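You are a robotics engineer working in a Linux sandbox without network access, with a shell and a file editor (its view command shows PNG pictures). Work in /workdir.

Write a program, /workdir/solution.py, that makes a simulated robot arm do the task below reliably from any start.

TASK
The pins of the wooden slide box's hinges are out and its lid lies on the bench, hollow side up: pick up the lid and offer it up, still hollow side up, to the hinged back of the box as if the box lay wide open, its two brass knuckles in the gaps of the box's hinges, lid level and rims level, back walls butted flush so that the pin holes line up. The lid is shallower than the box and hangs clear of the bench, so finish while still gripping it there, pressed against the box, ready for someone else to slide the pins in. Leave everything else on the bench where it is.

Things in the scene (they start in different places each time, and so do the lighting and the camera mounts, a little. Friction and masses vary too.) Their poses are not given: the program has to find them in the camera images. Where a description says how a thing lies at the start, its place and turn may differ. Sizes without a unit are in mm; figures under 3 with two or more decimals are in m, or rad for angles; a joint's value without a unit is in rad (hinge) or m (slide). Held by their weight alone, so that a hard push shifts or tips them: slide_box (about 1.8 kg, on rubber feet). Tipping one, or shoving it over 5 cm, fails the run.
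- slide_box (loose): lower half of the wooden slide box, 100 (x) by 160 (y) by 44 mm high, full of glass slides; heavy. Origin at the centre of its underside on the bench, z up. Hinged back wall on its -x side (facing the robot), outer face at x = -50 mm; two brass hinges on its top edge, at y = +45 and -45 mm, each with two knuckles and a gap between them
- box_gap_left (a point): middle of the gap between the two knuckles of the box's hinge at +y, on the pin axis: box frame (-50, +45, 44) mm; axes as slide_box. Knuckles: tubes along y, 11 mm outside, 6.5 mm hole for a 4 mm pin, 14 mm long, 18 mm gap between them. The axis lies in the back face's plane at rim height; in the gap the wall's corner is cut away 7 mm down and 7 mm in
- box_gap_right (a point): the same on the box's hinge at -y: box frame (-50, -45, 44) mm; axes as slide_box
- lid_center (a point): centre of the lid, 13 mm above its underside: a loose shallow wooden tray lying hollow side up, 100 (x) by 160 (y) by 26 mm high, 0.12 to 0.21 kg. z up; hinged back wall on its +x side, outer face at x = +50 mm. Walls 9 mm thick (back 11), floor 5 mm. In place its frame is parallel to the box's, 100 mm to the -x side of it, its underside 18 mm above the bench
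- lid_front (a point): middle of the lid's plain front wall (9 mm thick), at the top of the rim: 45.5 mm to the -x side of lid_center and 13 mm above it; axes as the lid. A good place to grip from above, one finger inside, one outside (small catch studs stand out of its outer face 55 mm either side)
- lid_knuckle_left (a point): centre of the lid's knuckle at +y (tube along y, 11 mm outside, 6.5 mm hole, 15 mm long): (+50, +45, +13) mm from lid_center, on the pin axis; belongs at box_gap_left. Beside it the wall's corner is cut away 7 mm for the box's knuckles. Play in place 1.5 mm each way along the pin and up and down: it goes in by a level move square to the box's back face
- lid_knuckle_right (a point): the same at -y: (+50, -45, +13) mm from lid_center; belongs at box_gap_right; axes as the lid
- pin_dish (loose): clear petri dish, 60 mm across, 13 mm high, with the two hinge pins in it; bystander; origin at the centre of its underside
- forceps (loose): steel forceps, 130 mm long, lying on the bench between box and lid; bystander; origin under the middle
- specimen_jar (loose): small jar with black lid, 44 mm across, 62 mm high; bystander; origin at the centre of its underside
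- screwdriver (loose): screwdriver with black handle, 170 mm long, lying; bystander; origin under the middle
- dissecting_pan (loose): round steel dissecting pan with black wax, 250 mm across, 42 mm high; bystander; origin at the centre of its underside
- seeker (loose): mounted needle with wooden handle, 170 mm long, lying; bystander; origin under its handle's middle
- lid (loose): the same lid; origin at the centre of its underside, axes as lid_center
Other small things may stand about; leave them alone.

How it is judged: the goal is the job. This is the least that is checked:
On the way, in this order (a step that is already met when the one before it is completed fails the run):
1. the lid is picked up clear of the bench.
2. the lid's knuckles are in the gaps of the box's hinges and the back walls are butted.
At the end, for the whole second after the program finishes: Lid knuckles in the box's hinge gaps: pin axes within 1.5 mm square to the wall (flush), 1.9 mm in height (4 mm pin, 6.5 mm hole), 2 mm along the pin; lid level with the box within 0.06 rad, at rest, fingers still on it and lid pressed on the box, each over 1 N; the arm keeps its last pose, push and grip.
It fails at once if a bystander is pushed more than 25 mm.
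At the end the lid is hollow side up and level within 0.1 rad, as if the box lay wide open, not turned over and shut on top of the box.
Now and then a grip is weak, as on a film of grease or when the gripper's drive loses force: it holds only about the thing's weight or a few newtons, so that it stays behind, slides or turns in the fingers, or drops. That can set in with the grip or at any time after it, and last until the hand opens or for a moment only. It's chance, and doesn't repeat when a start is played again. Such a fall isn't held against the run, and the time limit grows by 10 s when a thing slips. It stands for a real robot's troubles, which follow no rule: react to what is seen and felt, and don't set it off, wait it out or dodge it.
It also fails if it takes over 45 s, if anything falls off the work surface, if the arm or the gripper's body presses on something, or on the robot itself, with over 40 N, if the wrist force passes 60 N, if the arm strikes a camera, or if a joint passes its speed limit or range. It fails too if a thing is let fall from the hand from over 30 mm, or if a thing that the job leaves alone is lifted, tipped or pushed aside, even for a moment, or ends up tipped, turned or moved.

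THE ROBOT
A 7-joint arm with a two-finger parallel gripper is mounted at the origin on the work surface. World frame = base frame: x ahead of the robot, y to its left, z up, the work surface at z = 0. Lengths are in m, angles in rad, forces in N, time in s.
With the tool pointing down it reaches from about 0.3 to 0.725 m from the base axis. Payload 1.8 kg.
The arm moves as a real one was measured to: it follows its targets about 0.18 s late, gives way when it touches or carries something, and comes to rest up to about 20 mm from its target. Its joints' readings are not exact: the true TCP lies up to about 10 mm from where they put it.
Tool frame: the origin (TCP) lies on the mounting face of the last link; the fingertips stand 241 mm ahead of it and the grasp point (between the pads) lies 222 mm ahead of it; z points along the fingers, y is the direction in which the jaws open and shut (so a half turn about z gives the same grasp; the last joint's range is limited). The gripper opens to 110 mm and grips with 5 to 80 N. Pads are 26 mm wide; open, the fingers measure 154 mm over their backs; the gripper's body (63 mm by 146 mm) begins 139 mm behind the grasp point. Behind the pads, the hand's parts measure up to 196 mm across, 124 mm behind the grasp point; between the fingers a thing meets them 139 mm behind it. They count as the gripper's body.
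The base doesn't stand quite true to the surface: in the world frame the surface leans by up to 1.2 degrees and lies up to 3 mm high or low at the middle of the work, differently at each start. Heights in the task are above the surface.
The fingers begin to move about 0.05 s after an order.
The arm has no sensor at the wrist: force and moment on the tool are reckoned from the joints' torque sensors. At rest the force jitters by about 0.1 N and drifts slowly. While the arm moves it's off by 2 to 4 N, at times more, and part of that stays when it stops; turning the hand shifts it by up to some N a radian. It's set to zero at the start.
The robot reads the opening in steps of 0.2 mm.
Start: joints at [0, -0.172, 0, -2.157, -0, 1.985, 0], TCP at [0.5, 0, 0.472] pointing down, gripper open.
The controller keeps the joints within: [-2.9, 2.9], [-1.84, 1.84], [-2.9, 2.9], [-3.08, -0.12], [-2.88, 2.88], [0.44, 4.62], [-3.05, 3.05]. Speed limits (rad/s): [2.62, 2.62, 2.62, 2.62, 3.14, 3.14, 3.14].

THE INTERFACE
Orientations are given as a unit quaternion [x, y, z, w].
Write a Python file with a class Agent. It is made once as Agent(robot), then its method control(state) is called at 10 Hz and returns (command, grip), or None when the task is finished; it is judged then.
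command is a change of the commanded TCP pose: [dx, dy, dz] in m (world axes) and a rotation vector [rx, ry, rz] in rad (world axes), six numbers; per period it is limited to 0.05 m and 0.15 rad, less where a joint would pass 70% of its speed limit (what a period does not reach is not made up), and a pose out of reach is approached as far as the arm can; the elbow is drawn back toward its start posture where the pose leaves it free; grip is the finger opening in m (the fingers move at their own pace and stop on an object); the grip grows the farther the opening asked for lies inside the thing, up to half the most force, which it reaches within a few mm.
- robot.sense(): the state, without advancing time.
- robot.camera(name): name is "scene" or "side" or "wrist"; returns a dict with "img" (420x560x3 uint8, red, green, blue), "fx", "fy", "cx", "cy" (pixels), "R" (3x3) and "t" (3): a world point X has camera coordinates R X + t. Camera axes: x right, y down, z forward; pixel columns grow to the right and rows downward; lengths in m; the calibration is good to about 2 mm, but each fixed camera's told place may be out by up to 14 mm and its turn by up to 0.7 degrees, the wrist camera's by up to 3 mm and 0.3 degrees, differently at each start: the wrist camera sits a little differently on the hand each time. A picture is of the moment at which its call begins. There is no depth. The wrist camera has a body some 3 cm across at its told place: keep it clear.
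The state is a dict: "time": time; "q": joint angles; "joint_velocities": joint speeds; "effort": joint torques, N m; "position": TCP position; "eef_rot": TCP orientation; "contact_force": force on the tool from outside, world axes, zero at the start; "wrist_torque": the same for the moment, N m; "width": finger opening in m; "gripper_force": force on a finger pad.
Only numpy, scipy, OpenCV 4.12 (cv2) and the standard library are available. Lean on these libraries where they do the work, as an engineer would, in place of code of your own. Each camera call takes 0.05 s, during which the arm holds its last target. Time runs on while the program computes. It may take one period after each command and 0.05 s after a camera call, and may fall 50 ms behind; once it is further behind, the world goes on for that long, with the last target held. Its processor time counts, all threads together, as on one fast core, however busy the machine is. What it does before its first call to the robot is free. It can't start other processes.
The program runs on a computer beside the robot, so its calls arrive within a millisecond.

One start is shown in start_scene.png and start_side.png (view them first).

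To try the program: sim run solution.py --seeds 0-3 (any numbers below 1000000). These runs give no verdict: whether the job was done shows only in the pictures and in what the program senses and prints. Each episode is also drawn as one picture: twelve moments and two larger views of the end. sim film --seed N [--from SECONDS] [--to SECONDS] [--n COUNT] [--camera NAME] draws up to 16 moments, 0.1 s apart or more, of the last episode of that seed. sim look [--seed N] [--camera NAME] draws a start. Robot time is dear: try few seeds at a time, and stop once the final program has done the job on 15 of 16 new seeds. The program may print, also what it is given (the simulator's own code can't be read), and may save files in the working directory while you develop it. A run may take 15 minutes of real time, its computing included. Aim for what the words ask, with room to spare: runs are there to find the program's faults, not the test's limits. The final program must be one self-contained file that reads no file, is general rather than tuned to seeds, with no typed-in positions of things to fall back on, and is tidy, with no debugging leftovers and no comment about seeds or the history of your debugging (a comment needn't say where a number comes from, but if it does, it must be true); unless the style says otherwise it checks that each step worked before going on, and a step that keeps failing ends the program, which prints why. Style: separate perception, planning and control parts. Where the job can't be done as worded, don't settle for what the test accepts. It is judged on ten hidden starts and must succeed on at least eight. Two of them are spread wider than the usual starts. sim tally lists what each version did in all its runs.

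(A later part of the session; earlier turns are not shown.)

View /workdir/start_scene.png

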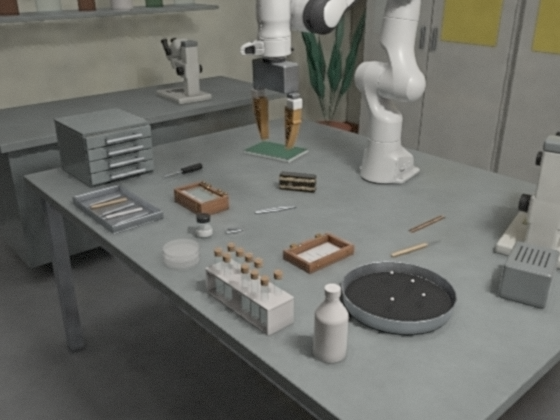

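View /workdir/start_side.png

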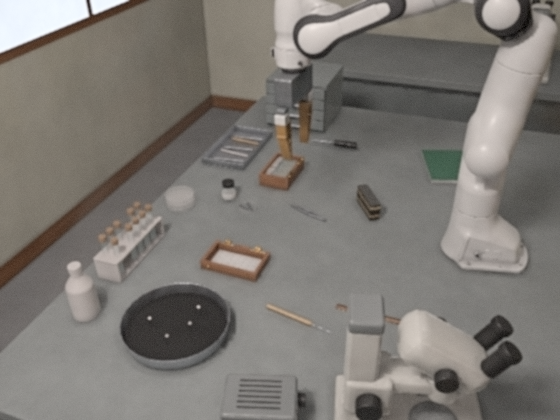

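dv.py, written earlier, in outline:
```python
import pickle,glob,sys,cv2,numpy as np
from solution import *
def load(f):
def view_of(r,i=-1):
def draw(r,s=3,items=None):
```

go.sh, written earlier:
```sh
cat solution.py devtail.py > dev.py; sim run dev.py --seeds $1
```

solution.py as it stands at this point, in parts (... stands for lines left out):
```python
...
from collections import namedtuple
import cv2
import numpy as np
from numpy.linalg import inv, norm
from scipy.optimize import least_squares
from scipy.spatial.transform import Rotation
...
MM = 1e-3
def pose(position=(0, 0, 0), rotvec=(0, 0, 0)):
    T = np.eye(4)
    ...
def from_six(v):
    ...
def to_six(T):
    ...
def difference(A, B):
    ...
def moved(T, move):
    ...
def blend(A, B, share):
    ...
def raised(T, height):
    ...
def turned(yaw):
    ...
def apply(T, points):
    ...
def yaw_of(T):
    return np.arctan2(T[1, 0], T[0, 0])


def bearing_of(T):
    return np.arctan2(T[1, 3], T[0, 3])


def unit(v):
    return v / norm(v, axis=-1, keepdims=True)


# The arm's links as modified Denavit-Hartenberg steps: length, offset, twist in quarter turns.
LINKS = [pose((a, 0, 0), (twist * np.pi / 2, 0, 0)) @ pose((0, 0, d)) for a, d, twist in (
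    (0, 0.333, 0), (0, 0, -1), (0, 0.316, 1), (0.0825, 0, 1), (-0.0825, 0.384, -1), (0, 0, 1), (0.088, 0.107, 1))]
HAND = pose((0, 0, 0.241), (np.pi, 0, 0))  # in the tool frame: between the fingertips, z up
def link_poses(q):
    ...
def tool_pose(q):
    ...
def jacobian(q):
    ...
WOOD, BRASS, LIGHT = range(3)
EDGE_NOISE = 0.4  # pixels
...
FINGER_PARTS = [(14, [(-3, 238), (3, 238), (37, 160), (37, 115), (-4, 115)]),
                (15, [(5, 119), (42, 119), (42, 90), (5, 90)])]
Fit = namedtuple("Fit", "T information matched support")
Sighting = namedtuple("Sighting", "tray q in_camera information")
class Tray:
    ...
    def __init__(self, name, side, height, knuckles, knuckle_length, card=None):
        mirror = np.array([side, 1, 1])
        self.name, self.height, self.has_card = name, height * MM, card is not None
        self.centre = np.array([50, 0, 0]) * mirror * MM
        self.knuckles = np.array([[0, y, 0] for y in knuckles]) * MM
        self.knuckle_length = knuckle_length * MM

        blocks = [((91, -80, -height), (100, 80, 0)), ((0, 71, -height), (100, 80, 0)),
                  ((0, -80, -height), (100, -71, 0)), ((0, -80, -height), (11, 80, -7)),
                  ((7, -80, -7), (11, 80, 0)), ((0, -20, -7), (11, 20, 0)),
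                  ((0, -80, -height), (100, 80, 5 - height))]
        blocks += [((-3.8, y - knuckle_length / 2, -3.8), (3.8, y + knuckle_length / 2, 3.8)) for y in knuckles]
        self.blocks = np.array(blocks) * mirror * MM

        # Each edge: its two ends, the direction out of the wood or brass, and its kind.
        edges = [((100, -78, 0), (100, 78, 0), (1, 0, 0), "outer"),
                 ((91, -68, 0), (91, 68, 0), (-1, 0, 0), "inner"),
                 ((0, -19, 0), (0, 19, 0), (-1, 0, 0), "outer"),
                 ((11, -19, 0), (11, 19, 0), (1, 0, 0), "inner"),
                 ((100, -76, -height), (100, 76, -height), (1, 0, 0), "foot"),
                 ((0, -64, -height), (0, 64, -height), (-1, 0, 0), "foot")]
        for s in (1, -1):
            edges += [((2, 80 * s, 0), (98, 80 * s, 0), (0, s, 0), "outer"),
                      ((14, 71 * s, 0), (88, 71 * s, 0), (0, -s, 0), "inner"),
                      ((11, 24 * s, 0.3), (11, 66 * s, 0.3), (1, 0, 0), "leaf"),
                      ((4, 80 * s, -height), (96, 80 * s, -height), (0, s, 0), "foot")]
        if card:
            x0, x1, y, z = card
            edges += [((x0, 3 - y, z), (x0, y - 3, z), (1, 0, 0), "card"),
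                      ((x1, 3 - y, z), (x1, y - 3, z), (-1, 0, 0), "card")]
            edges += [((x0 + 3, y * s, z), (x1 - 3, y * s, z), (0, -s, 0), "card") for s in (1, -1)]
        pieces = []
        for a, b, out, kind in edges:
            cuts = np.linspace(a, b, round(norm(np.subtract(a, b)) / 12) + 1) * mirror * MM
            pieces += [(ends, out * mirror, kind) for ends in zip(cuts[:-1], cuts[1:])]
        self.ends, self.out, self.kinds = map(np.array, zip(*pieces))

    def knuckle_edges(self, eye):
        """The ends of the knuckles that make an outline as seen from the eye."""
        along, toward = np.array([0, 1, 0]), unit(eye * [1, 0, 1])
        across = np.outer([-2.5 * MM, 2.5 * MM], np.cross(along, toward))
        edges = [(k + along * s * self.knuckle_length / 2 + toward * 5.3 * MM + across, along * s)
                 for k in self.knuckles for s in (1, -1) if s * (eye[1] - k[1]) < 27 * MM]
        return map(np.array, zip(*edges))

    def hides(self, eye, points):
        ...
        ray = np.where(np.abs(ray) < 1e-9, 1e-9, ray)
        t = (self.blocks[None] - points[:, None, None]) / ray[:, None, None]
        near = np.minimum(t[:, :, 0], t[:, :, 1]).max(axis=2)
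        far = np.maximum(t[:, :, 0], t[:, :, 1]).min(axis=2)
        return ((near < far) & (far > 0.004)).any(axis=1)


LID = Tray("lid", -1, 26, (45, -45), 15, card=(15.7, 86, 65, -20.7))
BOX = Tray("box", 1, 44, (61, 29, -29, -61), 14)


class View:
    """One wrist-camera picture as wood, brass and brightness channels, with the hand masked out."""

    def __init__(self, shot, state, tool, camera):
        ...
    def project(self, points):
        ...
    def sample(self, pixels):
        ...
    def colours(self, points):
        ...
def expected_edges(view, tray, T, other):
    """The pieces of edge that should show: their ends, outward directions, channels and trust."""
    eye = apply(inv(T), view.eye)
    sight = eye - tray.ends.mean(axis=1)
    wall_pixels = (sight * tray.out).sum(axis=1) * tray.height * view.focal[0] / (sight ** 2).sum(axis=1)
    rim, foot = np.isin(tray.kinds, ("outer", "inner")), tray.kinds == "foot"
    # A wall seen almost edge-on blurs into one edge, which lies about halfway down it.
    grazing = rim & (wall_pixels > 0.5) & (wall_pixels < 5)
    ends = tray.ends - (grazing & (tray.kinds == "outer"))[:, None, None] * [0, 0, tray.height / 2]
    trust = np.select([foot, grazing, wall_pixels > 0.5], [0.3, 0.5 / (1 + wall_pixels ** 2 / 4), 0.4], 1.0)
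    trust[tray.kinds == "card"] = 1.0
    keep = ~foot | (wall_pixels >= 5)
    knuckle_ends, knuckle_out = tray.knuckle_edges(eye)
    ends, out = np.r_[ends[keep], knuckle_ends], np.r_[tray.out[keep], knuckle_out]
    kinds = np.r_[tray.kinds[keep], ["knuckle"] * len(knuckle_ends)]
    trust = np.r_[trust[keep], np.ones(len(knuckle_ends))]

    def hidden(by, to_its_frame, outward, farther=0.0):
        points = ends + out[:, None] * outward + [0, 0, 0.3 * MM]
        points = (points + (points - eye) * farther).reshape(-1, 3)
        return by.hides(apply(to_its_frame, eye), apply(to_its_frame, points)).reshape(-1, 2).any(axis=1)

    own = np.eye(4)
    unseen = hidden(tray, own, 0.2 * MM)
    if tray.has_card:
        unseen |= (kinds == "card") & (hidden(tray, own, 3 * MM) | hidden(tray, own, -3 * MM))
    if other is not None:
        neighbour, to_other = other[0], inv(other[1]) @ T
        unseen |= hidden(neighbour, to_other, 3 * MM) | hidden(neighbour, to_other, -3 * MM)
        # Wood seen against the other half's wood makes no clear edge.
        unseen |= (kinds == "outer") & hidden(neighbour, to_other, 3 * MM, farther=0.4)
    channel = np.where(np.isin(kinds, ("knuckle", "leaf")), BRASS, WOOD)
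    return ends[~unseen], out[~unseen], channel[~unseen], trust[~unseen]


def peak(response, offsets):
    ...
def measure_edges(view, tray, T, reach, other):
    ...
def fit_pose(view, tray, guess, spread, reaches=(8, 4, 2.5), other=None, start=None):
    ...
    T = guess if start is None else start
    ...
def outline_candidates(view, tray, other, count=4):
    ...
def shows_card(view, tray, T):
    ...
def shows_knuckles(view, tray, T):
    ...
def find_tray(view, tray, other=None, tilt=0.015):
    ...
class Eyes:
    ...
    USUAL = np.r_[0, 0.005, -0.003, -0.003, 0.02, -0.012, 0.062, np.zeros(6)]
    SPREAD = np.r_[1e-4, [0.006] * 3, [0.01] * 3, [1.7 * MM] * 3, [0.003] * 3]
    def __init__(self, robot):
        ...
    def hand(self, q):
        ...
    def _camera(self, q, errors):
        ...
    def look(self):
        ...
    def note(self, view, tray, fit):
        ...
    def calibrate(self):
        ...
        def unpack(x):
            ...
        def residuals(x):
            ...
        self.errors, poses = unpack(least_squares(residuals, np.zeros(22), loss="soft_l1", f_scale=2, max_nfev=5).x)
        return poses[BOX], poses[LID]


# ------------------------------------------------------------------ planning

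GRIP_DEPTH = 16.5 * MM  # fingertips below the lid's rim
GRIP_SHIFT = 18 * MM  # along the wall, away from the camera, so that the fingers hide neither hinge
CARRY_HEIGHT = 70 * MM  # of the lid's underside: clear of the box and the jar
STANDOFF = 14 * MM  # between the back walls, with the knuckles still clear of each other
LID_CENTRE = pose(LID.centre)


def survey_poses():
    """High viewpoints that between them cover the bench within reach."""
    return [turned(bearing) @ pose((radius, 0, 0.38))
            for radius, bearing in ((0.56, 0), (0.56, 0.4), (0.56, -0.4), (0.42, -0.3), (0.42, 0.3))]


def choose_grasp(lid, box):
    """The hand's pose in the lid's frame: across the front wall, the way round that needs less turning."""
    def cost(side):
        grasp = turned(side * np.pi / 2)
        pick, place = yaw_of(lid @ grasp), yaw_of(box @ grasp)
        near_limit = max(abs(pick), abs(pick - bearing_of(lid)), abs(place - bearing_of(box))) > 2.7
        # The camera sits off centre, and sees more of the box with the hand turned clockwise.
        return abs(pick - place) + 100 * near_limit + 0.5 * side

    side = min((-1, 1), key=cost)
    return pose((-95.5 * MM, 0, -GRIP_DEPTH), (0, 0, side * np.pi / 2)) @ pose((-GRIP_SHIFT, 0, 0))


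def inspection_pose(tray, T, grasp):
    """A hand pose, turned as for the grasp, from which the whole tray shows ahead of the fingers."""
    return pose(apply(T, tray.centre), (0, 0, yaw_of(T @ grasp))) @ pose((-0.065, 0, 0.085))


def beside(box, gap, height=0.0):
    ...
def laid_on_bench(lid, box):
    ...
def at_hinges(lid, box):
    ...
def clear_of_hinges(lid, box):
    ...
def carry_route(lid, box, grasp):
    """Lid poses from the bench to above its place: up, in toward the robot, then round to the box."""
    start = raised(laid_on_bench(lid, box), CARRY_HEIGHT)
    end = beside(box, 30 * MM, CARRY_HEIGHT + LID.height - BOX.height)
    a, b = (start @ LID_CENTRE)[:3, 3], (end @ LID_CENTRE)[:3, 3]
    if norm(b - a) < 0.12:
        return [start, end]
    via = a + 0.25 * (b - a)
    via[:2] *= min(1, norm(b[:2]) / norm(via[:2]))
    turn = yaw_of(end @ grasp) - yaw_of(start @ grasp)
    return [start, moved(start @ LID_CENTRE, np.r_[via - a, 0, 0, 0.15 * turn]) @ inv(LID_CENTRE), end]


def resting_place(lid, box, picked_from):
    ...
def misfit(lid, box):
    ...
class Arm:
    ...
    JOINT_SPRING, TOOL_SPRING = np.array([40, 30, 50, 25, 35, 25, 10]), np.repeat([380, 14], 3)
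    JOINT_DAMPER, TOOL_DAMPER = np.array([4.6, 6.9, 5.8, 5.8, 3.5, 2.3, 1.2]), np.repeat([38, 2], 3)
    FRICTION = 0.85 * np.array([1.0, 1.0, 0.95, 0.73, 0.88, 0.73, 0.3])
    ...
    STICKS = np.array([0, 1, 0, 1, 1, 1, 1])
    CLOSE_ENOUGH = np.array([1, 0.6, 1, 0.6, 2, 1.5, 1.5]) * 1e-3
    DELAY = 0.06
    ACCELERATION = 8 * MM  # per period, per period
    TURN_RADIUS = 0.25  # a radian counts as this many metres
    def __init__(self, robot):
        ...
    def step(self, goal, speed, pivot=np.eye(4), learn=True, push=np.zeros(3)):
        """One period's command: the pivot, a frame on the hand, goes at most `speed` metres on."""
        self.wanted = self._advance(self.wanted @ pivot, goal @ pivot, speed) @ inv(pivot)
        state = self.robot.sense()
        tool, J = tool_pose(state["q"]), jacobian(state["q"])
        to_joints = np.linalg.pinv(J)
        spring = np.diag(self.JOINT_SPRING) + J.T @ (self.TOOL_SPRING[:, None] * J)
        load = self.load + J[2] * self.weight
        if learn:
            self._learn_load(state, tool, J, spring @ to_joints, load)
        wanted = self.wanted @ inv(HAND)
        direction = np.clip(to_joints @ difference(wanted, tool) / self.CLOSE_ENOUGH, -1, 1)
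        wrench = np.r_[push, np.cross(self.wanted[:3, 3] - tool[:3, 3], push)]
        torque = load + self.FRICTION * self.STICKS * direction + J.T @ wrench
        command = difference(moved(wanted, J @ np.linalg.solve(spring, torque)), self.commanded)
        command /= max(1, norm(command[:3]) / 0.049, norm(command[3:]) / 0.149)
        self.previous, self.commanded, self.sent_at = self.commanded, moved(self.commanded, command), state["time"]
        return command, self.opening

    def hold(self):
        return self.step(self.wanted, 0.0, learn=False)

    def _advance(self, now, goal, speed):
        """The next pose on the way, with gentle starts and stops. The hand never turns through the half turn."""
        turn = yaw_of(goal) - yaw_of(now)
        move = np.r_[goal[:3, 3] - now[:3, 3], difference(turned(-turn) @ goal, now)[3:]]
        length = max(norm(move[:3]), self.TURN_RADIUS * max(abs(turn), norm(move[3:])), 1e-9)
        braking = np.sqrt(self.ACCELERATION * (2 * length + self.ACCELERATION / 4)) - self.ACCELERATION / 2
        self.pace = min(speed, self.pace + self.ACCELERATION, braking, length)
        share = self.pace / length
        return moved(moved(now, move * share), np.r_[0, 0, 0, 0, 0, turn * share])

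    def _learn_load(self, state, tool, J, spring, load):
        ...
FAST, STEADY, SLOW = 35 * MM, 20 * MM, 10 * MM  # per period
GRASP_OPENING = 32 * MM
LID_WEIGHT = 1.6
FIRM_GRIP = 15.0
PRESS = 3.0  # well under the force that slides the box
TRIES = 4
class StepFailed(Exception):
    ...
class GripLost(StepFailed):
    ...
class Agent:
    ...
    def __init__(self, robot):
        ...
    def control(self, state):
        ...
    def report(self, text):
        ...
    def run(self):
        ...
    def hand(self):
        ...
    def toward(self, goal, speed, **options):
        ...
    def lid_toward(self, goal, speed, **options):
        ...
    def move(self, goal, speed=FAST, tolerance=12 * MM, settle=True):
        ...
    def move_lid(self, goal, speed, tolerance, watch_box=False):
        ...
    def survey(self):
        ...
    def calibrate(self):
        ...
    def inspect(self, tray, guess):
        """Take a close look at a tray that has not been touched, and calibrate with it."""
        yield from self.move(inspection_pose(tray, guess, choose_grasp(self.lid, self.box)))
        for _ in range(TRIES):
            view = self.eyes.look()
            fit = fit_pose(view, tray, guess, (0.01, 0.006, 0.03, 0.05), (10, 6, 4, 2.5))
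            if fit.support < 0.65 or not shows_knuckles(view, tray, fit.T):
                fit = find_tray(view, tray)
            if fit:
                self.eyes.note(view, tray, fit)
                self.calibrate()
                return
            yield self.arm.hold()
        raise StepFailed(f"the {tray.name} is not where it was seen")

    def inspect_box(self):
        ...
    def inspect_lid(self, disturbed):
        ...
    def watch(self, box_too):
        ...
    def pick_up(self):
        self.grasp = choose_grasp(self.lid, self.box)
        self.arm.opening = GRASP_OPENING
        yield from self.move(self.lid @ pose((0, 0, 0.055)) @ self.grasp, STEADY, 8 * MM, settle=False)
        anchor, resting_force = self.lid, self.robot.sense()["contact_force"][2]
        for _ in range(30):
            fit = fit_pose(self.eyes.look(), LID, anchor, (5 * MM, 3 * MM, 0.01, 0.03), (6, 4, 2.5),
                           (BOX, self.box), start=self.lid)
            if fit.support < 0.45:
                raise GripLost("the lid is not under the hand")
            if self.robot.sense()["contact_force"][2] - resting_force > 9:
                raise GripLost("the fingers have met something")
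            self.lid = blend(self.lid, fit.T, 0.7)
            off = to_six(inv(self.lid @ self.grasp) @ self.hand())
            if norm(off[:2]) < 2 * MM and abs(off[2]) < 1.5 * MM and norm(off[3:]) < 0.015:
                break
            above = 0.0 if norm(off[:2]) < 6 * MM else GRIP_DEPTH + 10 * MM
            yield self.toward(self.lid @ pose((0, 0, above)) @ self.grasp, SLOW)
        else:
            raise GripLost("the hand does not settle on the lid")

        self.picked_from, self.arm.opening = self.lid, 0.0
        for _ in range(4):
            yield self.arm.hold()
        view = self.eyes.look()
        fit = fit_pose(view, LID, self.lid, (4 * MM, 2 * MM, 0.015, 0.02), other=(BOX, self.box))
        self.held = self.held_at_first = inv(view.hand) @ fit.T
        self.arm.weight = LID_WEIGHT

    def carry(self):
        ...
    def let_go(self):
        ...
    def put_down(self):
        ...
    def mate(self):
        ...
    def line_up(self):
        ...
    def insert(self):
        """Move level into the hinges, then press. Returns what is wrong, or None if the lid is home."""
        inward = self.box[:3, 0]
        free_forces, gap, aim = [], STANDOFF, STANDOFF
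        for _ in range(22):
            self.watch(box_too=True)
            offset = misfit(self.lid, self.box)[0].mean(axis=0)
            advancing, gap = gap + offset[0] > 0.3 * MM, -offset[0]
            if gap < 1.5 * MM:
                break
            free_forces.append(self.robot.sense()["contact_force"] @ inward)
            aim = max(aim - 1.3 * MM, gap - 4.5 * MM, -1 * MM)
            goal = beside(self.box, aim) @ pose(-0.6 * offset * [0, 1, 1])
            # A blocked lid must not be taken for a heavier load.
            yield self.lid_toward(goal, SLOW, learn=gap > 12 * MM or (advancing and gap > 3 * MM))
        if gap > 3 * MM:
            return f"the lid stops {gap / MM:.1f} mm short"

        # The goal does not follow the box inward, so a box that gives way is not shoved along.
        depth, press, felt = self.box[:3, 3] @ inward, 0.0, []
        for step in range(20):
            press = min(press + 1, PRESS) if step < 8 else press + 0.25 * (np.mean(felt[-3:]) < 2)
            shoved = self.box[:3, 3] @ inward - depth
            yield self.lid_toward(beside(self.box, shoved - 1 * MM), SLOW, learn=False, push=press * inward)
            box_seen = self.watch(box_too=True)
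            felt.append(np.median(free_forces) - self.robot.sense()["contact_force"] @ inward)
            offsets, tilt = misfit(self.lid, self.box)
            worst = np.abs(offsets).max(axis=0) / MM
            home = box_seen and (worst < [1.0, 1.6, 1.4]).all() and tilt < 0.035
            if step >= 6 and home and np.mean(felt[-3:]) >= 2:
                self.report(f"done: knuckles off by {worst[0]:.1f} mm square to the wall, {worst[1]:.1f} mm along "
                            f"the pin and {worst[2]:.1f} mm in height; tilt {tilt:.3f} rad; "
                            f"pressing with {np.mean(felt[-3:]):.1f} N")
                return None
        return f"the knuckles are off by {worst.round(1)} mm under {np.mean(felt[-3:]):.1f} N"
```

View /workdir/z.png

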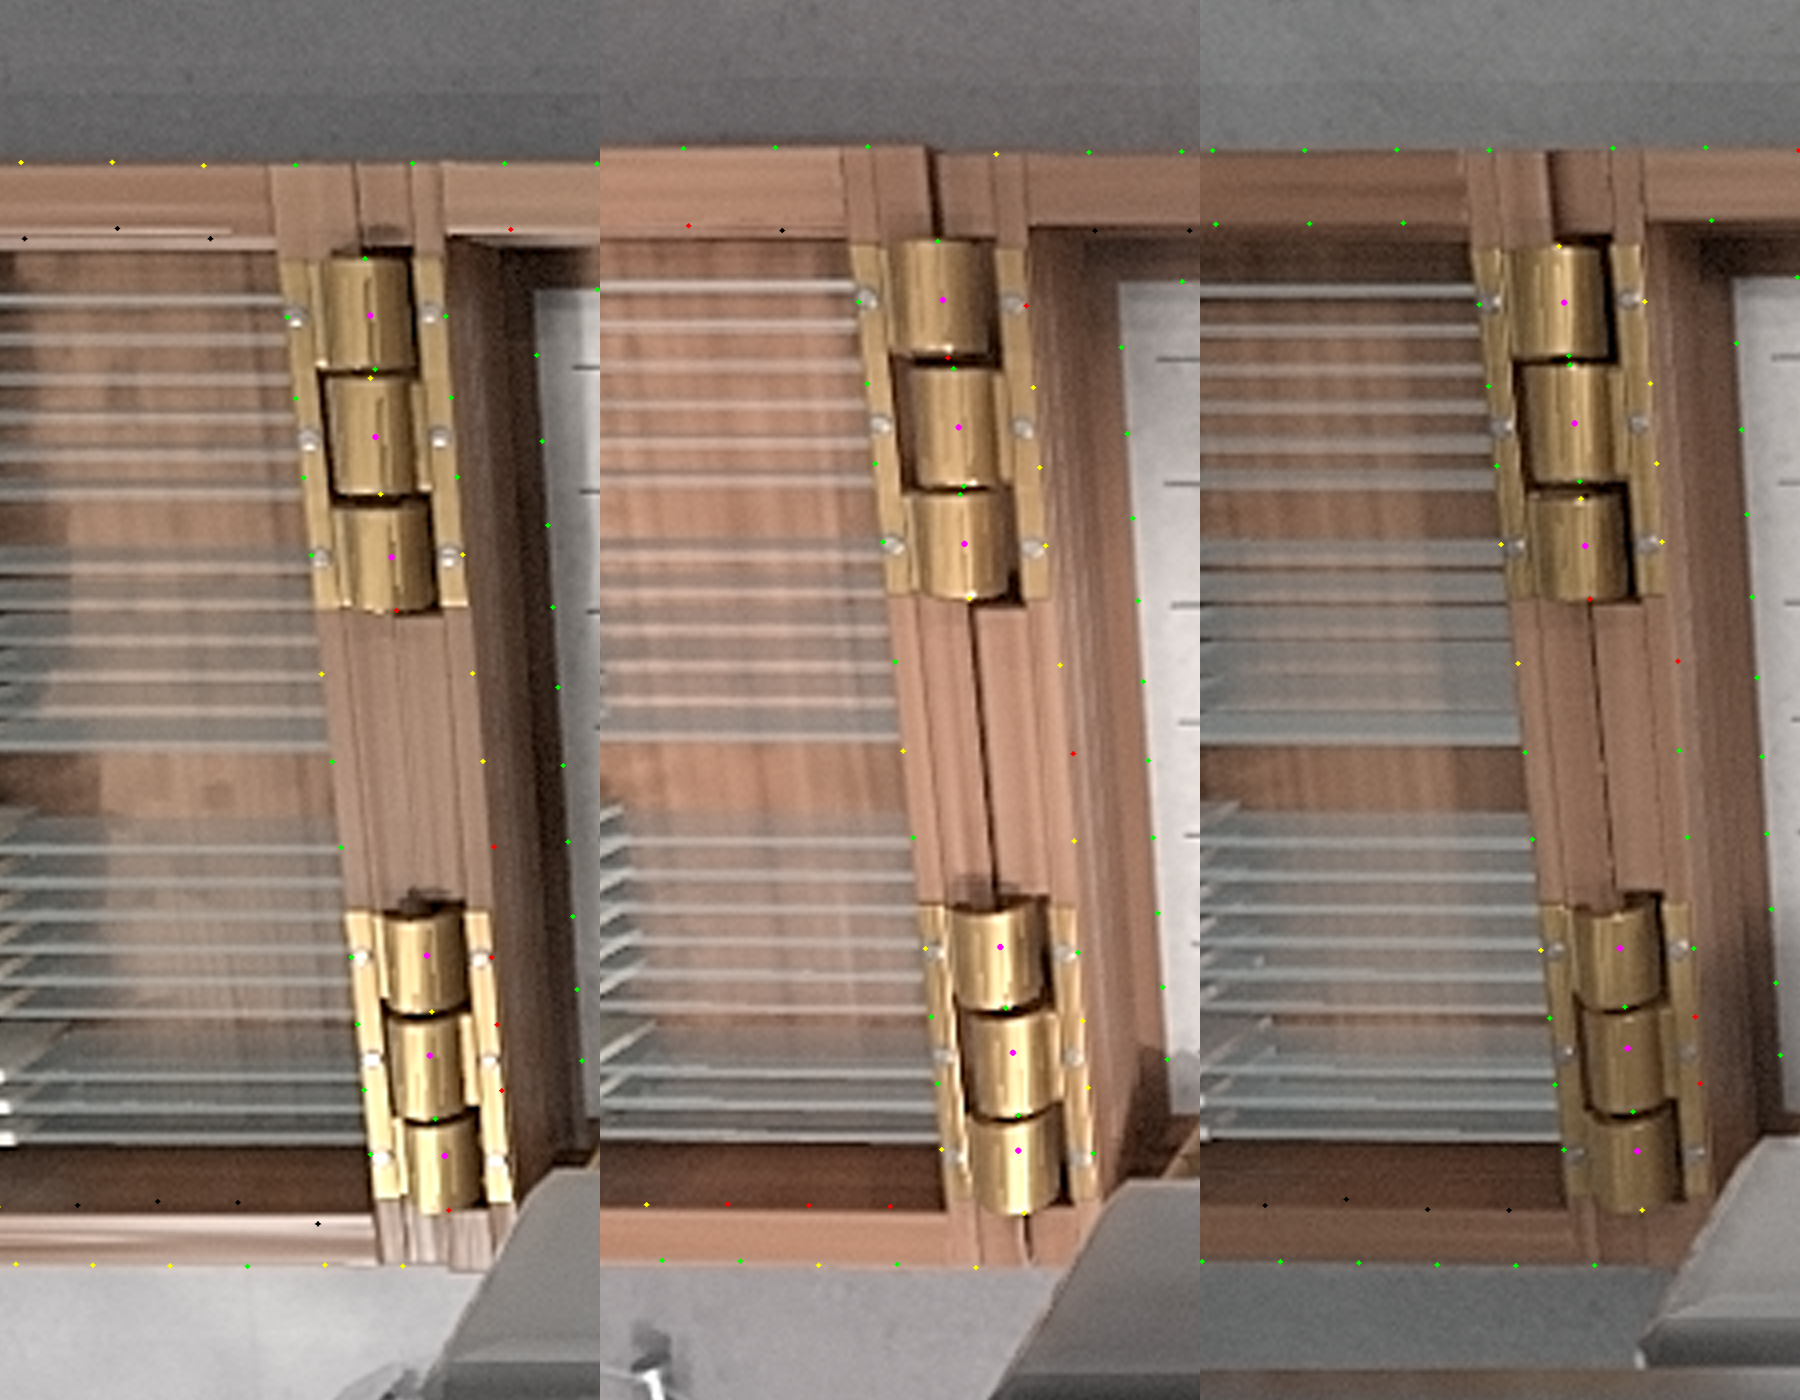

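```bash
cd /workdir; python3 - <<'E'
s=open('solution.py').read()
s=s.replace('''                      ((4, 80 * s, -height)''','''                      ((7.7, 22 * s, 0.3), (10.3, 22 * s, 0.3), (0, -s, 0), "leaf"),
                      ((7.7, 68 * s, 0.3), (10.3, 68 * s, 0.3), (0, s, 0), "leaf"),
                      ((4, 80 * s, -height)''')
s=s.replace("round(norm(np.subtract(a, b)) / 12) + 1)","max(round(norm(np.subtract(a, b)) / 12), 1) + 1)")
open('solution.py','w').write(s)
E
cat > ev.py <<'E'
from dv import *
import solution as S
def runs(): 
    for f in sorted(glob.glob('d/r_*')):
        R=load(f)
        if R and R[-1]['c'] is None and R[-1]['held'] is not None and 'insert' in R[-2]['ph']: yield f,R
def evalu(data):
    out=[]
    for f,R in data:
        rel=[]
        for r in R[-4:]:
            v=view_of(r); l=fit_pose(v,S.LID,r['lid'],(3e-3,3e-3,.015,.02),(4,2.5,2.5),(S.BOX,r['box'])); b=fit_pose(v,S.BOX,r['sv'],(4e-3,2e-3,.004,.01),(4,2.5,2.5),(S.LID,l.T),start=r['box'])
            rel.append(np.r_[to_six(inv(b.T)@l.T)*1e3,l.support*100,b.support*100,to_six(r['grasp']@inv(v.hand)@l.T)[2:5]*1e3,to_six(inv(r['sv'])@b.T)[2:4]*1e3])
        out.append(np.mean(rel,0))
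    return np.array(out)
if __name__=='__main__':
    data=list(runs()); o=evalu(data); np.set_printoptions(precision=2); print(o); print(o[:,0].mean(),o[:,0].std())
E
python3 ev.py
cat > cal.py <<'E'
from ev import *
from scipy.sparse import lil_matrix
items=[]
for f,R in runs():
    sel=[i for i,r in enumerate(R) if r['shots'] and r['held'] is None][1:]
    for i in sel[:2]+sel[2::4]:
        r=R[i]; t=BOX if r['fits'][-1][0]=='box' else LID; items.append((t,view_of(r),r['fits'][-1][1][0],None))
    sel=[i for i,r in enumerate(R) if 'mate' in r['ph'] and r['shots']]
    for i in (sel[3],sel[-22],sel[-1]):
        r=R[i]; v=view_of(r); items+=[(LID,v,r['lid'],(BOX,r['box'])),(BOX,v,r['box'],(LID,r['lid']))]
M=[];keys={}
for t,v,T,o in items:
    T=fit_pose(v,t,T,(.003,.003,.01,.02),(3,2.5),o).T; P,N,F,W=measure_edges(v,t,T,2.5,o); ks=[];O=[]
    eye=apply(inv(T),v.eye)
    for p in P:
        d=norm(t.ends.mean(1)-p,axis=1); j=d.argmin()
        if d[j]<1e-6:
            a=int(abs(t.out[j][1])>.5); o=t.out[j]; key=(t.name,str(t.kinds[j]),'xy'[a],round(abs(p[a])*1e3),'F' if (eye-p)@o>0 else 'S')
        elif norm(t.knuckles-p,axis=1).min()<.012:
            dd=p-t.knuckles[norm(t.knuckles-p,axis=1).argmin()]; o=np.array([0,np.sign(dd[1]),0]); key=(t.name,'kn','y',0,'F' if (eye-p)@o>0 else 'S')
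        else: key,o=('graze',),np.zeros(3)
        ks.append(keys.setdefault(key,len(keys)));O.append(o)
    M.append((t,v,T,P,N,F,W,np.array(ks),np.array(O)))
n=len(keys);K=list(keys)
def res(x,split=False):
    R=[((F-v.project(apply(T@from_six(x[n+6*i:][:6]*1e-3),P+O*x[ks,None]*1e-3)))*N).sum(1)*(np.sqrt(W) if not split else 1) for i,(t,v,T,P,N,F,W,ks,O) in enumerate(M)]
    return R if split else np.concatenate(R+[x[:n]*np.array([5 if k[1:2]==('outer',) and k[-1]=='S' else .5 for k in K]),x[n:]*.03])
sp=lil_matrix((len(res(np.zeros(n+6*len(M)))),n+6*len(M))); k=0
for i,m in enumerate(M): sp[k:k+len(m[3]),:n]=1; sp[k:k+len(m[3]),n+6*i:n+6*i+6]=1; k+=len(m[3])
for j in range(sp.shape[1]): sp[k+j,j]=1
s=least_squares(res,np.zeros(sp.shape[1]),loss='soft_l1',f_scale=.3,jac_sparsity=sp,x_scale='jac',max_nfev=40)
a=np.concatenate(res(s.x,True)); kk=np.concatenate([m[7] for m in M]); W=np.concatenate([m[6] for m in M])
for i,k in sorted(enumerate(K),key=lambda z:z[1]): m=(kk==i)&(W>.03); print(k,'out %.2f'%s.x[i],m.sum(),'w %.2f rms %.2f'%(W[kk==i].mean(),np.sqrt((a[m]**2).mean())))
E
python3 cal.py
```

```text
[[ 0.01 -0.64  0.94 -0.   -0.33 -2.39 91.8  87.18 -0.73  4.69 28.51  1.75  5.87]
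 [ 0.99 -0.22 -0.15  0.85  9.45 -1.82 79.51 76.77 -1.55 -3.31 33.25  0.63  8.69]
 [-0.37  0.46 -0.35  2.54  0.   -0.12 77.52 79.49 -0.54  8.82 20.38 -0.9   0.49]
 [-0.03 -0.72 -0.02 -1.32  0.86  1.1  89.34 91.67 -1.73  3.99 33.62  0.38 10.26]
 [ 0.02 -0.41 -0.27  1.36  1.39 -0.5  91.39 85.9  -0.52  3.47 19.2   1.04  2.99]]
0.1245358444282807 0.4580853397330961
('box', 'inner', 'x', 11, 'F') out 0.56 15 w 0.23 rms 0.76
('box', 'inner', 'x', 11, 'S') out -0.24 45 w 0.89 rms 0.27
('box', 'inner', 'x', 91, 'F') out 0.31 55 w 0.27 rms 0.54
('box', 'inner', 'y', 71, 'F') out 0.10 136 w 0.15 rms 0.62
('box', 'kn', 'y', 0, 'F') out -0.12 24 w 0.95 rms 0.39
('box', 'kn', 'y', 0, 'S') out -0.18 76 w 0.96 rms 0.32
('box', 'leaf', 'x', 11, 'F') out -0.34 40 w 0.38 rms 0.44
('box', 'leaf', 'x', 11, 'S') out -0.33 120 w 0.94 rms 0.24
('box', 'leaf', 'y', 22, 'F') out -0.40 25 w 0.37 rms 0.41
('box', 'leaf', 'y', 22, 'S') out -0.10 15 w 0.92 rms 0.44
('box', 'leaf', 'y', 68, 'S') out -0.15 40 w 0.93 rms 0.60
('box', 'outer', 'x', 0, 'F') out 0.41 21 w 0.15 rms 0.89
('box', 'outer', 'x', 0, 'S') out -0.05 15 w 0.81 rms 0.42
('box', 'outer', 'x', 100, 'S') out -0.04 65 w 0.92 rms 0.30
('box', 'outer', 'y', 80, 'S') out -0.01 228 w 0.89 rms 0.21
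('lid', 'card', 'x', 16, 'F') out -0.03 329 w 0.94 rms 0.08
('lid', 'card', 'x', 86, 'F') out -0.09 143 w 0.99 rms 0.13
('lid', 'card', 'x', 86, 'S') out -0.00 107 w 0.98 rms 0.12
('lid', 'card', 'y', 65, 'F') out -0.14 205 w 0.97 rms 0.14
('lid', 'inner', 'x', 11, 'F') out 0.17 95 w 0.12 rms 0.71
('lid', 'inner', 'x', 91, 'F') out -0.14 240 w 0.25 rms 0.46
('lid', 'inner', 'x', 91, 'S') out -0.44 13 w 0.18 rms 0.34
('lid', 'inner', 'y', 71, 'F') out 0.04 210 w 0.11 rms 0.69
('lid', 'kn', 'y', 0, 'F') out 0.01 24 w 0.92 rms 0.38
('lid', 'kn', 'y', 0, 'S') out -0.17 74 w 0.95 rms 0.34
('lid', 'leaf', 'x', 11, 'F') out -0.48 237 w 0.39 rms 0.27
('lid', 'leaf', 'y', 22, 'F') out -0.43 41 w 0.38 rms 0.45
('lid', 'leaf', 'y', 22, 'S') out -0.10 31 w 0.99 rms 0.32
('lid', 'leaf', 'y', 68, 'S') out -0.13 43 w 0.94 rms 0.36
('lid', 'outer', 'x', 0, 'S') out 0.01 63 w 0.80 rms 0.33
('lid', 'outer', 'x', 100, 'S') out 0.02 363 w 0.93 rms 0.23
('lid', 'outer', 'y', 80, 'S') out -0.09 344 w 0.82 rms 0.25
```

```bash
cd /workdir; cat > e2.py <<'E'
from dv import *
F=sorted(glob.glob('d/r_*')); R=[r for r in load(F[1]) if r['shots']]; r=R[-1]; v=view_of(r); s=6
o=draw(r,s); f=lambda p:tuple(((np.array(p)+.5)*s*16-8).astype(int).tolist())
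for t,T,c in((LID,r['lid'],(255,0,0)),(BOX,r['box'],(255,255,0))):
    for e in v.project(apply(T,t.ends[t.kinds!='foot'])): cv2.line(o,f(e[0]),f(e[0]*.7+e[1]*.3),c,1,cv2.LINE_AA,4)
cv2.imwrite('z.png',o[400:2200,300:2000])
for r in R[-14:]: print(r['st']['time'],apply(tool_pose(r['st']['q'])@HAND,[0,0,0])*1e3,(inv(r['sv'])@view_of(r).hand)[:3,3]*1e3)
E
python3 e2.py
```

View /workdir/z.png

```text
14.7167 [ 477.4 -137.8   28.2] [-99.8  16.4 -17.1]
14.8667 [ 478.7 -137.5   28.6] [-98.5  16.6 -16.6]
15.0167 [ 479.9 -137.4   28.8] [-97.3  16.6 -16.5]
15.1667 [ 480.6 -137.8   28.5] [-96.6  16.2 -16.7]
15.3167 [ 482.2 -137.7   28.8] [-95.   16.3 -16.4]
15.4667 [ 482.2 -137.7   28.5] [-94.9  16.3 -16.7]
15.6167 [ 482.3 -137.6   28.5] [-94.9  16.3 -16.7]
15.7667 [ 482.3 -137.7   28.5] [-94.9  16.3 -16.8]
15.9167 [ 482.3 -137.6   28.4] [-94.8  16.3 -16.8]
16.0667 [ 482.3 -137.6   28.4] [-94.8  16.3 -16.9]
16.2167 [ 482.3 -137.6   28.3] [-94.9  16.3 -16.9]
16.3667 [ 482.3 -137.6   28.3] [-94.9  16.3 -16.9]
16.5167 [ 482.3 -137.6   28.3] [-94.9  16.3 -17. ]
16.6667 [ 482.3 -137.6   28.2] [-94.9  16.3 -17. ]
```

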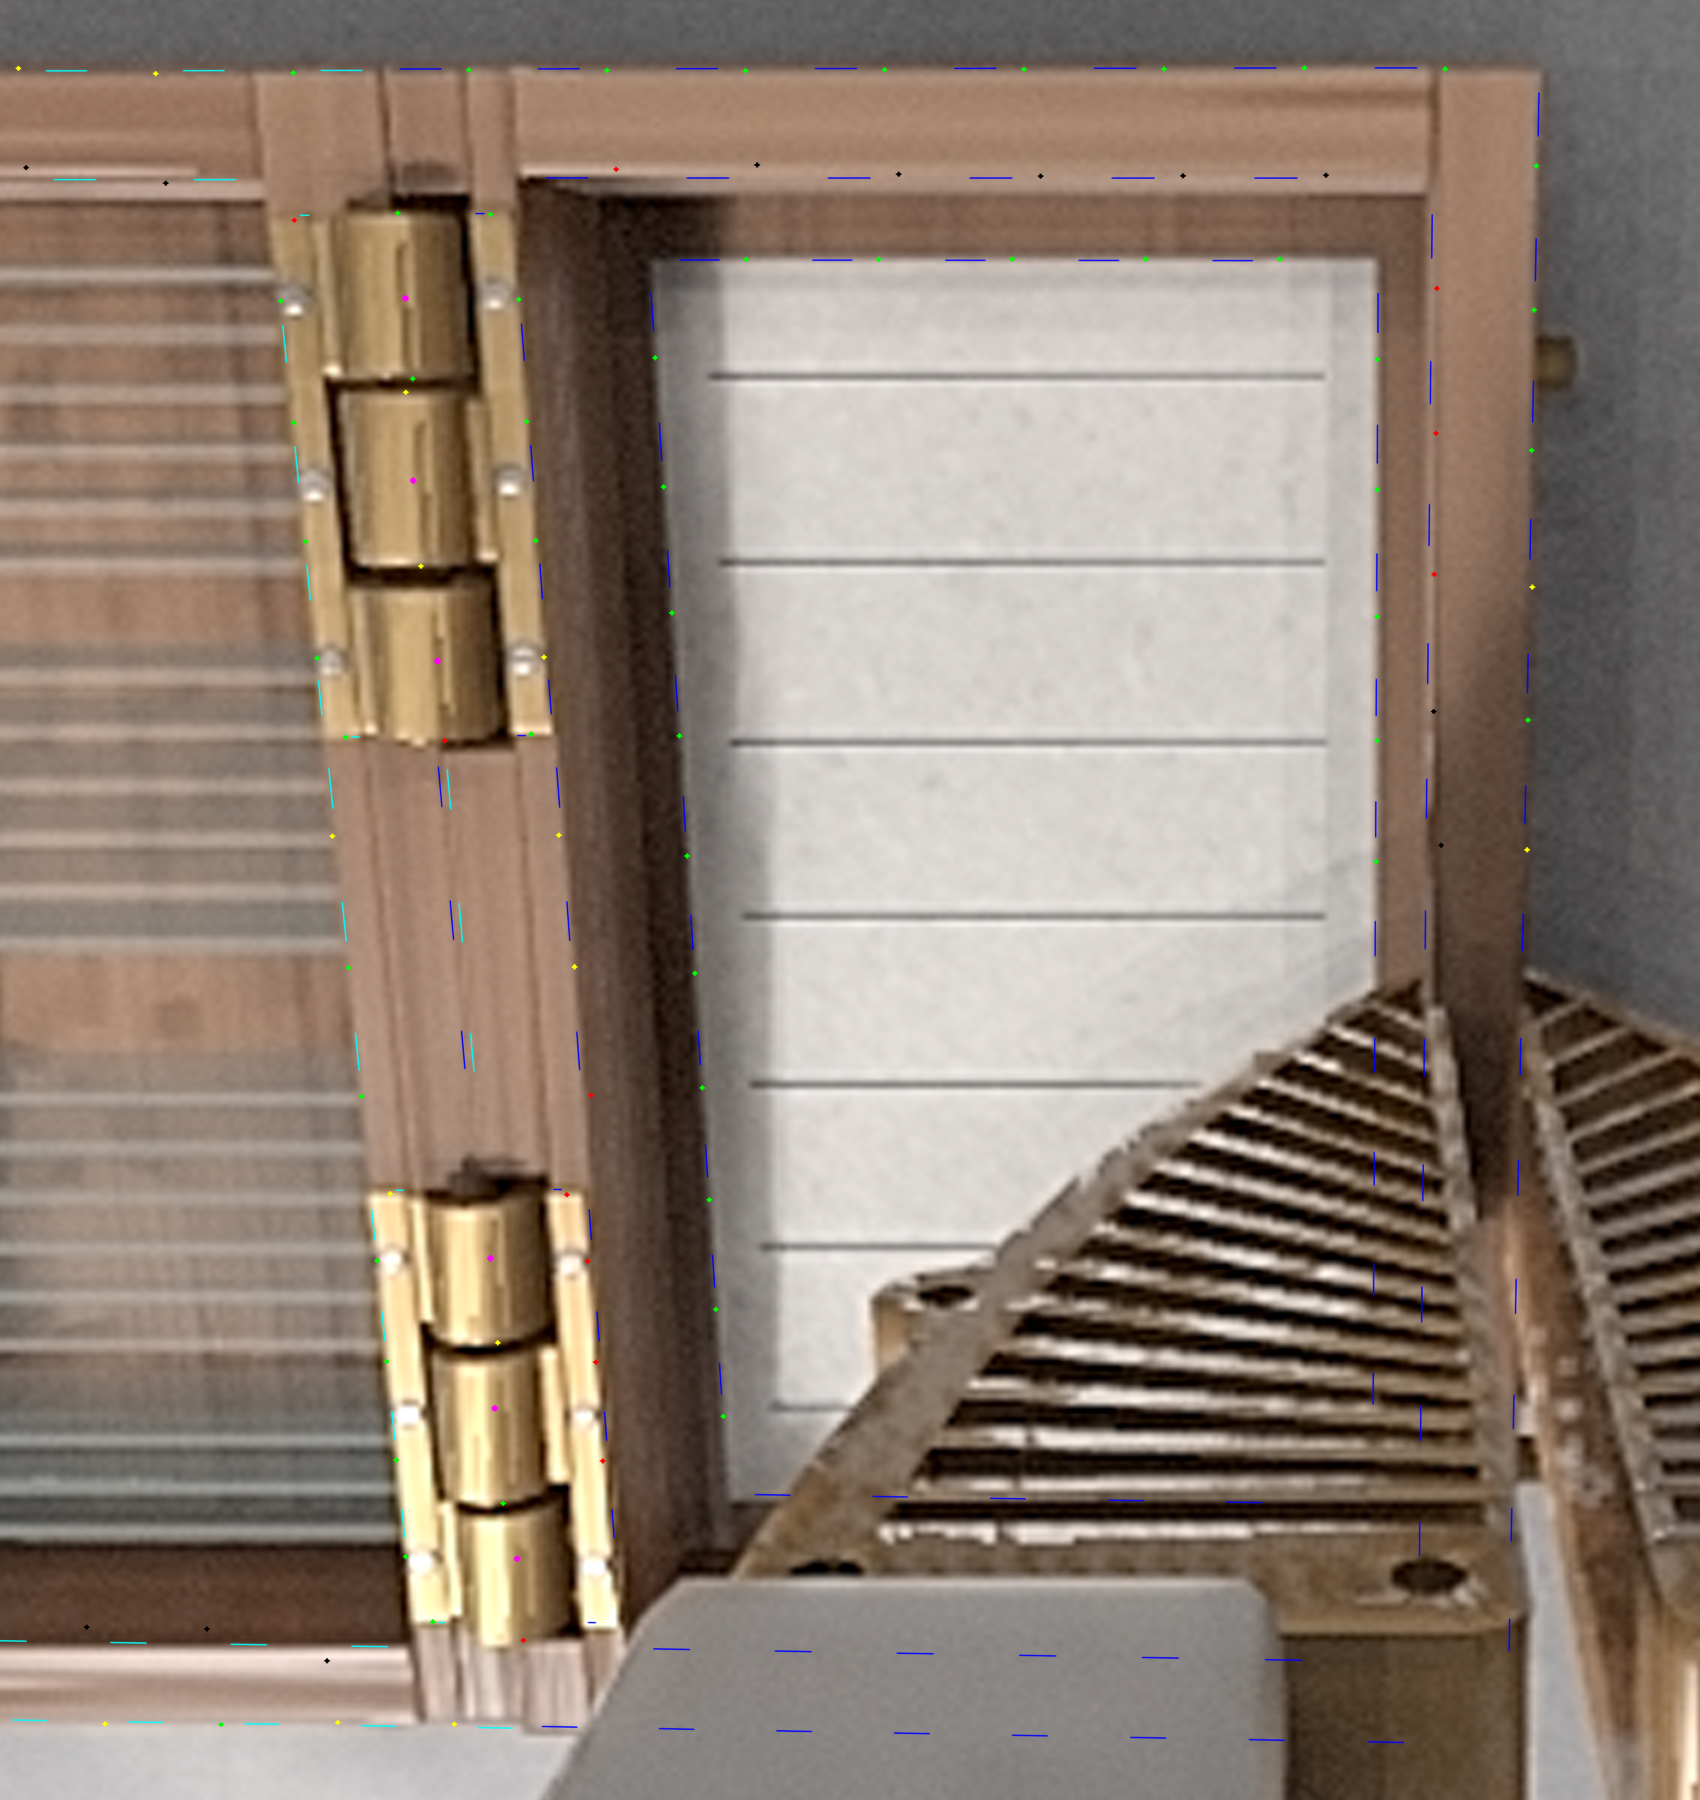

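```bash
cd /workdir; python3 - <<'E'
s=open('solution.py').read()
def rep(a,b):
    global s
    assert s.count(a)==1,(a,s.count(a)); s=s.replace(a,b)
rep('''            edges += [((2, 80 * s, 0), (98, 80 * s, 0), (0, s, 0), "outer"),''','''            edges += [((2, 80 * s, 0), (8, 80 * s, 0), (0, s, 0), "outer"),
                      ((8, 80 * s, 0), (14, 80 * s, 0), (0, s, 0), "outer"),
                      ((14, 80 * s, 0), (98, 80 * s, 0), (0, s, 0), "outer"),''')
rep("((11, 24 * s, 0.3), (11, 66 * s, 0.3)","((10.6, 24 * s, 0.3), (10.6, 66 * s, 0.3)")
rep("((7.7, 22 * s, 0.3), (10.3, 22 * s, 0.3)","((7.7, 22.25 * s, 0.3), (10.3, 22.25 * s, 0.3)")
rep("((7.7, 68 * s, 0.3), (10.3, 68 * s, 0.3)","((7.7, 67.85 * s, 0.3), (10.3, 67.85 * s, 0.3)")
rep('''            edges += [((x0 + 3, y * s, z), (x1 - 3, y * s, z), (0, -s, 0), "card") for s in (1, -1)]''',
'''            edges += [((a, y * s, z), (b, y * s, z), (0, -s, 0), "card")
                      for s in (1, -1) for a, b in ((x0 + 2, x0 + 7), (x0 + 7, x0 + 12), (x0 + 12, x1 - 3))]''')
rep("card=(15.7, 86, 65, -20.7)","card=(15.7, 86.1, 65.1, -20.7)")
rep("k + along * s * self.knuckle_length / 2 + toward","k + along * s * (self.knuckle_length / 2 - 0.15 * MM) + toward")
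rep('''    trust[tray.kinds == "card"] = 1.0
''','''    trust[tray.kinds == "card"], trust[tray.kinds == "leaf"] = 2.0, 0.8
''')
rep("GRIP_SHIFT = 18 * MM  # along the wall, away from the camera, so that the fingers hide neither hinge","GRIP_SHIFT = 30 * MM  # along the wall, away from the camera, so that the fingers hide neither hinge")
a=s.index("def choose_grasp"); b=s.index("def inspection_pose")
s=s[:a]+'''def choose_grasp(lid):
    """The hand's pose in the lid's frame, across the front wall.

    The camera sits off centre and sees more of the hinges with the hand turned clockwise,
    so that way round is taken unless it brings the last joint near its limit.
    """
    clockwise, anticlockwise = (pose((-95.5 * MM, 0, -GRIP_DEPTH), (0, 0, yaw)) @ pose((-GRIP_SHIFT, 0, 0))
                                for yaw in (-np.pi / 2, np.pi / 2))
    hands = lid @ clockwise, inspection_pose(LID, lid, clockwise)
    twists = [twist_of(hand) for hand in hands]
    return clockwise if np.abs(twists).max() < 2.7 else anticlockwise


'''+s[b:]
s=s.replace("choose_grasp(self.lid, self.box)","choose_grasp(self.lid)")
rep('''def unit(v):''','''def twist_of(T):
    """A hand pose's turn from pointing away from the base, which the last joint has to supply."""
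    return (yaw_of(T) - bearing_of(T) + np.pi) % (2 * np.pi) - np.pi


def turn_between(A, B):
    """The turn from hand pose A to hand pose B that stays within the last joint's range."""
    return twist_of(B) + bearing_of(B) - twist_of(A) - bearing_of(A)


def unit(v):''')
rep("turn = yaw_of(end @ grasp) - yaw_of(start @ grasp)","turn = turn_between(start @ grasp, end @ grasp)")
rep("self.wanted = self._advance(self.wanted @ pivot, goal @ pivot, speed) @ inv(pivot)","turn = turn_between(self.wanted, goal)\n        self.wanted = self._advance(self.wanted @ pivot, goal @ pivot, turn, speed) @ inv(pivot)")
rep('''    def _advance(self, now, goal, speed):
        """The next pose on the way, with gentle starts and stops. The hand never turns through the half turn."""
        turn = yaw_of(goal) - yaw_of(now)
''','''    def _advance(self, now, goal, turn, speed):
        """The next pose on the way, with gentle starts and stops."""
''')
rep("np.cross(self.wanted[:3, 3] - tool[:3, 3], push)","np.cross((self.wanted @ pivot)[:3, 3] - tool[:3, 3], push)")
rep('''"""One period's command: the pivot, a frame on the hand, goes at most `speed` metres on."""''','''"""One period's command. The pivot, a frame on the hand, goes at most `speed` metres on and bears the push."""''')
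rep("home = box_seen and (worst < [1.0, 1.6, 1.4]).all() and tilt < 0.035","home = box_seen and (worst < [1.4, 1.6, 1.4]).all() and offsets[:, 0].min() > -1 * MM and tilt < 0.035")
open('solution.py','w').write(s)
E
python3 ev.py; sh go.sh 3,5,6,7,53 || true
```

```text
[[ -0.41  -0.64   0.74   6.58 -12.41  -0.37  92.19  87.8   -0.78   9.92  17.16   1.9    4.47]
 [  0.5   -0.26  -0.19   6.13  -1.9   -0.79  82.03  80.12  -1.53   1.22  22.16   0.69   7.93]
 [ -0.61   0.53  -0.69   6.58  -9.38   1.6   80.3   79.88  -0.6   12.1   12.12  -0.63  -0.29]
 [ -0.33  -0.75  -0.28   5.42  -9.99   3.48  87.89  94.51  -1.85   9.19  22.96   0.51   8.71]
 [ -0.35  -0.38  -0.43   5.62  -6.41   0.46  95.7   87.2   -0.53   6.84  12.22   1.2    2.1 ]]
-0.23900101742374283 0.383224647863172
seed 3: ran (18.29 s, 0.19 s of it while the program computed)
  peaks (forces smoothed over 0.04 s; joint_speed as a share of its limit): {'wrist_N': 4.58, 'joint_speed': 0.42}
  printed:
      8.4 s: the lid is up
     17.0 s: done: knuckles off by 0.7 mm square to the wall, 0.0 mm along the pin and 0.4 mm in height; tilt 0.002 rad; pressing with 2.5 N
    file d/r_1799219524255181877.pk cal [  0.    3.   -2.6  -1.7  20.9 -12.1  61.    0.    0.   -0.3   0.    0.   -0.1]
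seed 5: stopped at 24.42 s: the program stopped with an error, or used up its computing time (24.42 s, 0.38 s of it while the program computed)
  peaks (forces smoothed over 0.04 s; joint_speed as a share of its limit): {'wrist_N': 2.6, 'joint_speed': 0.42}
  printed:
    Traceback (most recent call last):
      File "/workdir/dev.py", line 917, in control
        pickle.dump(dict(st=st, c=c, ph='/'.join(names[1:]), shots=s.rec.shots, fits=[(n, tuple(f)) for n, f in FITS], box=s.box, lid=s.lid, held=s.held, grasp=s.grasp,
        ~~~~~~~~~~~^^^^^^^^^^^^^^^^^^^^^^^^^^^^^^^^^^^^^^^^^^^^^^^^^^^^^^^^^^^^^^^^^^^^^^^^^^^^^^^^^^^^^^^^^^^^^^^^^^^^^^^^^^^^^^^^^^^^^^^^^^^^^^^^^^^^^^^^^^^^^^^^^^^^^
    OSError: [Errno 27] File too large
      7.8 s: the lid has slipped in the fingers; gripping afresh
     16.8 s: the lid is up
seed 6: stopped at 19.91 s: the program stopped with an error, or used up its computing time (19.91 s, 0.16 s of it while the program computed)
  peaks (forces smoothed over 0.04 s; joint_speed as a share of its limit): {'wrist_N': 4.02, 'joint_speed': 0.6}
  printed:
    Traceback (most recent call last):
      File "/workdir/dev.py", line 917, in control
        pickle.dump(dict(st=st, c=c, ph='/'.join(names[1:]), shots=s.rec.shots, fits=[(n, tuple(f)) for n, f in FITS], box=s.box, lid=s.lid, held=s.held, grasp=s.grasp,
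        ~~~~~~~~~~~^^^^^^^^^^^^^^^^^^^^^^^^^^^^^^^^^^^^^^^^^^^^^^^^^^^^^^^^^^^^^^^^^^^^^^^^^^^^^^^^^^^^^^^^^^^^^^^^^^^^^^^^^^^^^^^^^^^^^^^^^^^^^^^^^^^^^^^^^^^^^^^^^^^^^
    OSError: [Errno 27] File too large
      9.0 s: the lid is up
seed 7: ran (20.89 s, 0.34 s of it while the program computed)
  peaks (forces smoothed over 0.04 s; joint_speed as a share of its limit): {'wrist_N': 3.77, 'joint_speed': 0.42}
  printed:
      9.2 s: the lid is up
     19.6 s: done: knuckles off by 0.2 mm square to the wall, 0.3 mm along the pin and 0.1 mm in height; tilt 0.002 rad; pressing with 3.1 N
    file d/r_1799219524379061150.pk cal [ 0.   4.7 -3.2 -3.  20.9 -9.9 60.8 -0.  -0.5 -0.2  0.8 -0.1 -0.2]
seed 53: ran (20.12 s, 0.23 s of it while the program computed)
  peaks (forces smoothed over 0.04 s; joint_speed as a share of its limit): {'wrist_N': 4.23, 'joint_speed': 0.42}
  printed:
      8.8 s: the lid is up
     18.8 s: done: knuckles off by 0.3 mm square to the wall, 0.1 mm along the pin and 0.2 mm in height; tilt 0.004 rad; pressing with 3.7 N
    file d/r_1799219576417707081.pk cal [ -0.    2.9  -3.4  -2.5  18.9 -13.9  59.2  -0.1   0.1  -0.2  -0.1  -0.2  -0.3]
seed 3 drawn, picture: /workdir/pics/film_16_3.png
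seed 5 drawn, picture: /workdir/pics/film_16_5.png
seed 6 drawn, picture: /workdir/pics/film_16_6.png
seed 7 drawn, picture: /workdir/pics/film_16_7.png
seed 53 drawn, picture: /workdir/pics/film_16_53.png
5 run
```

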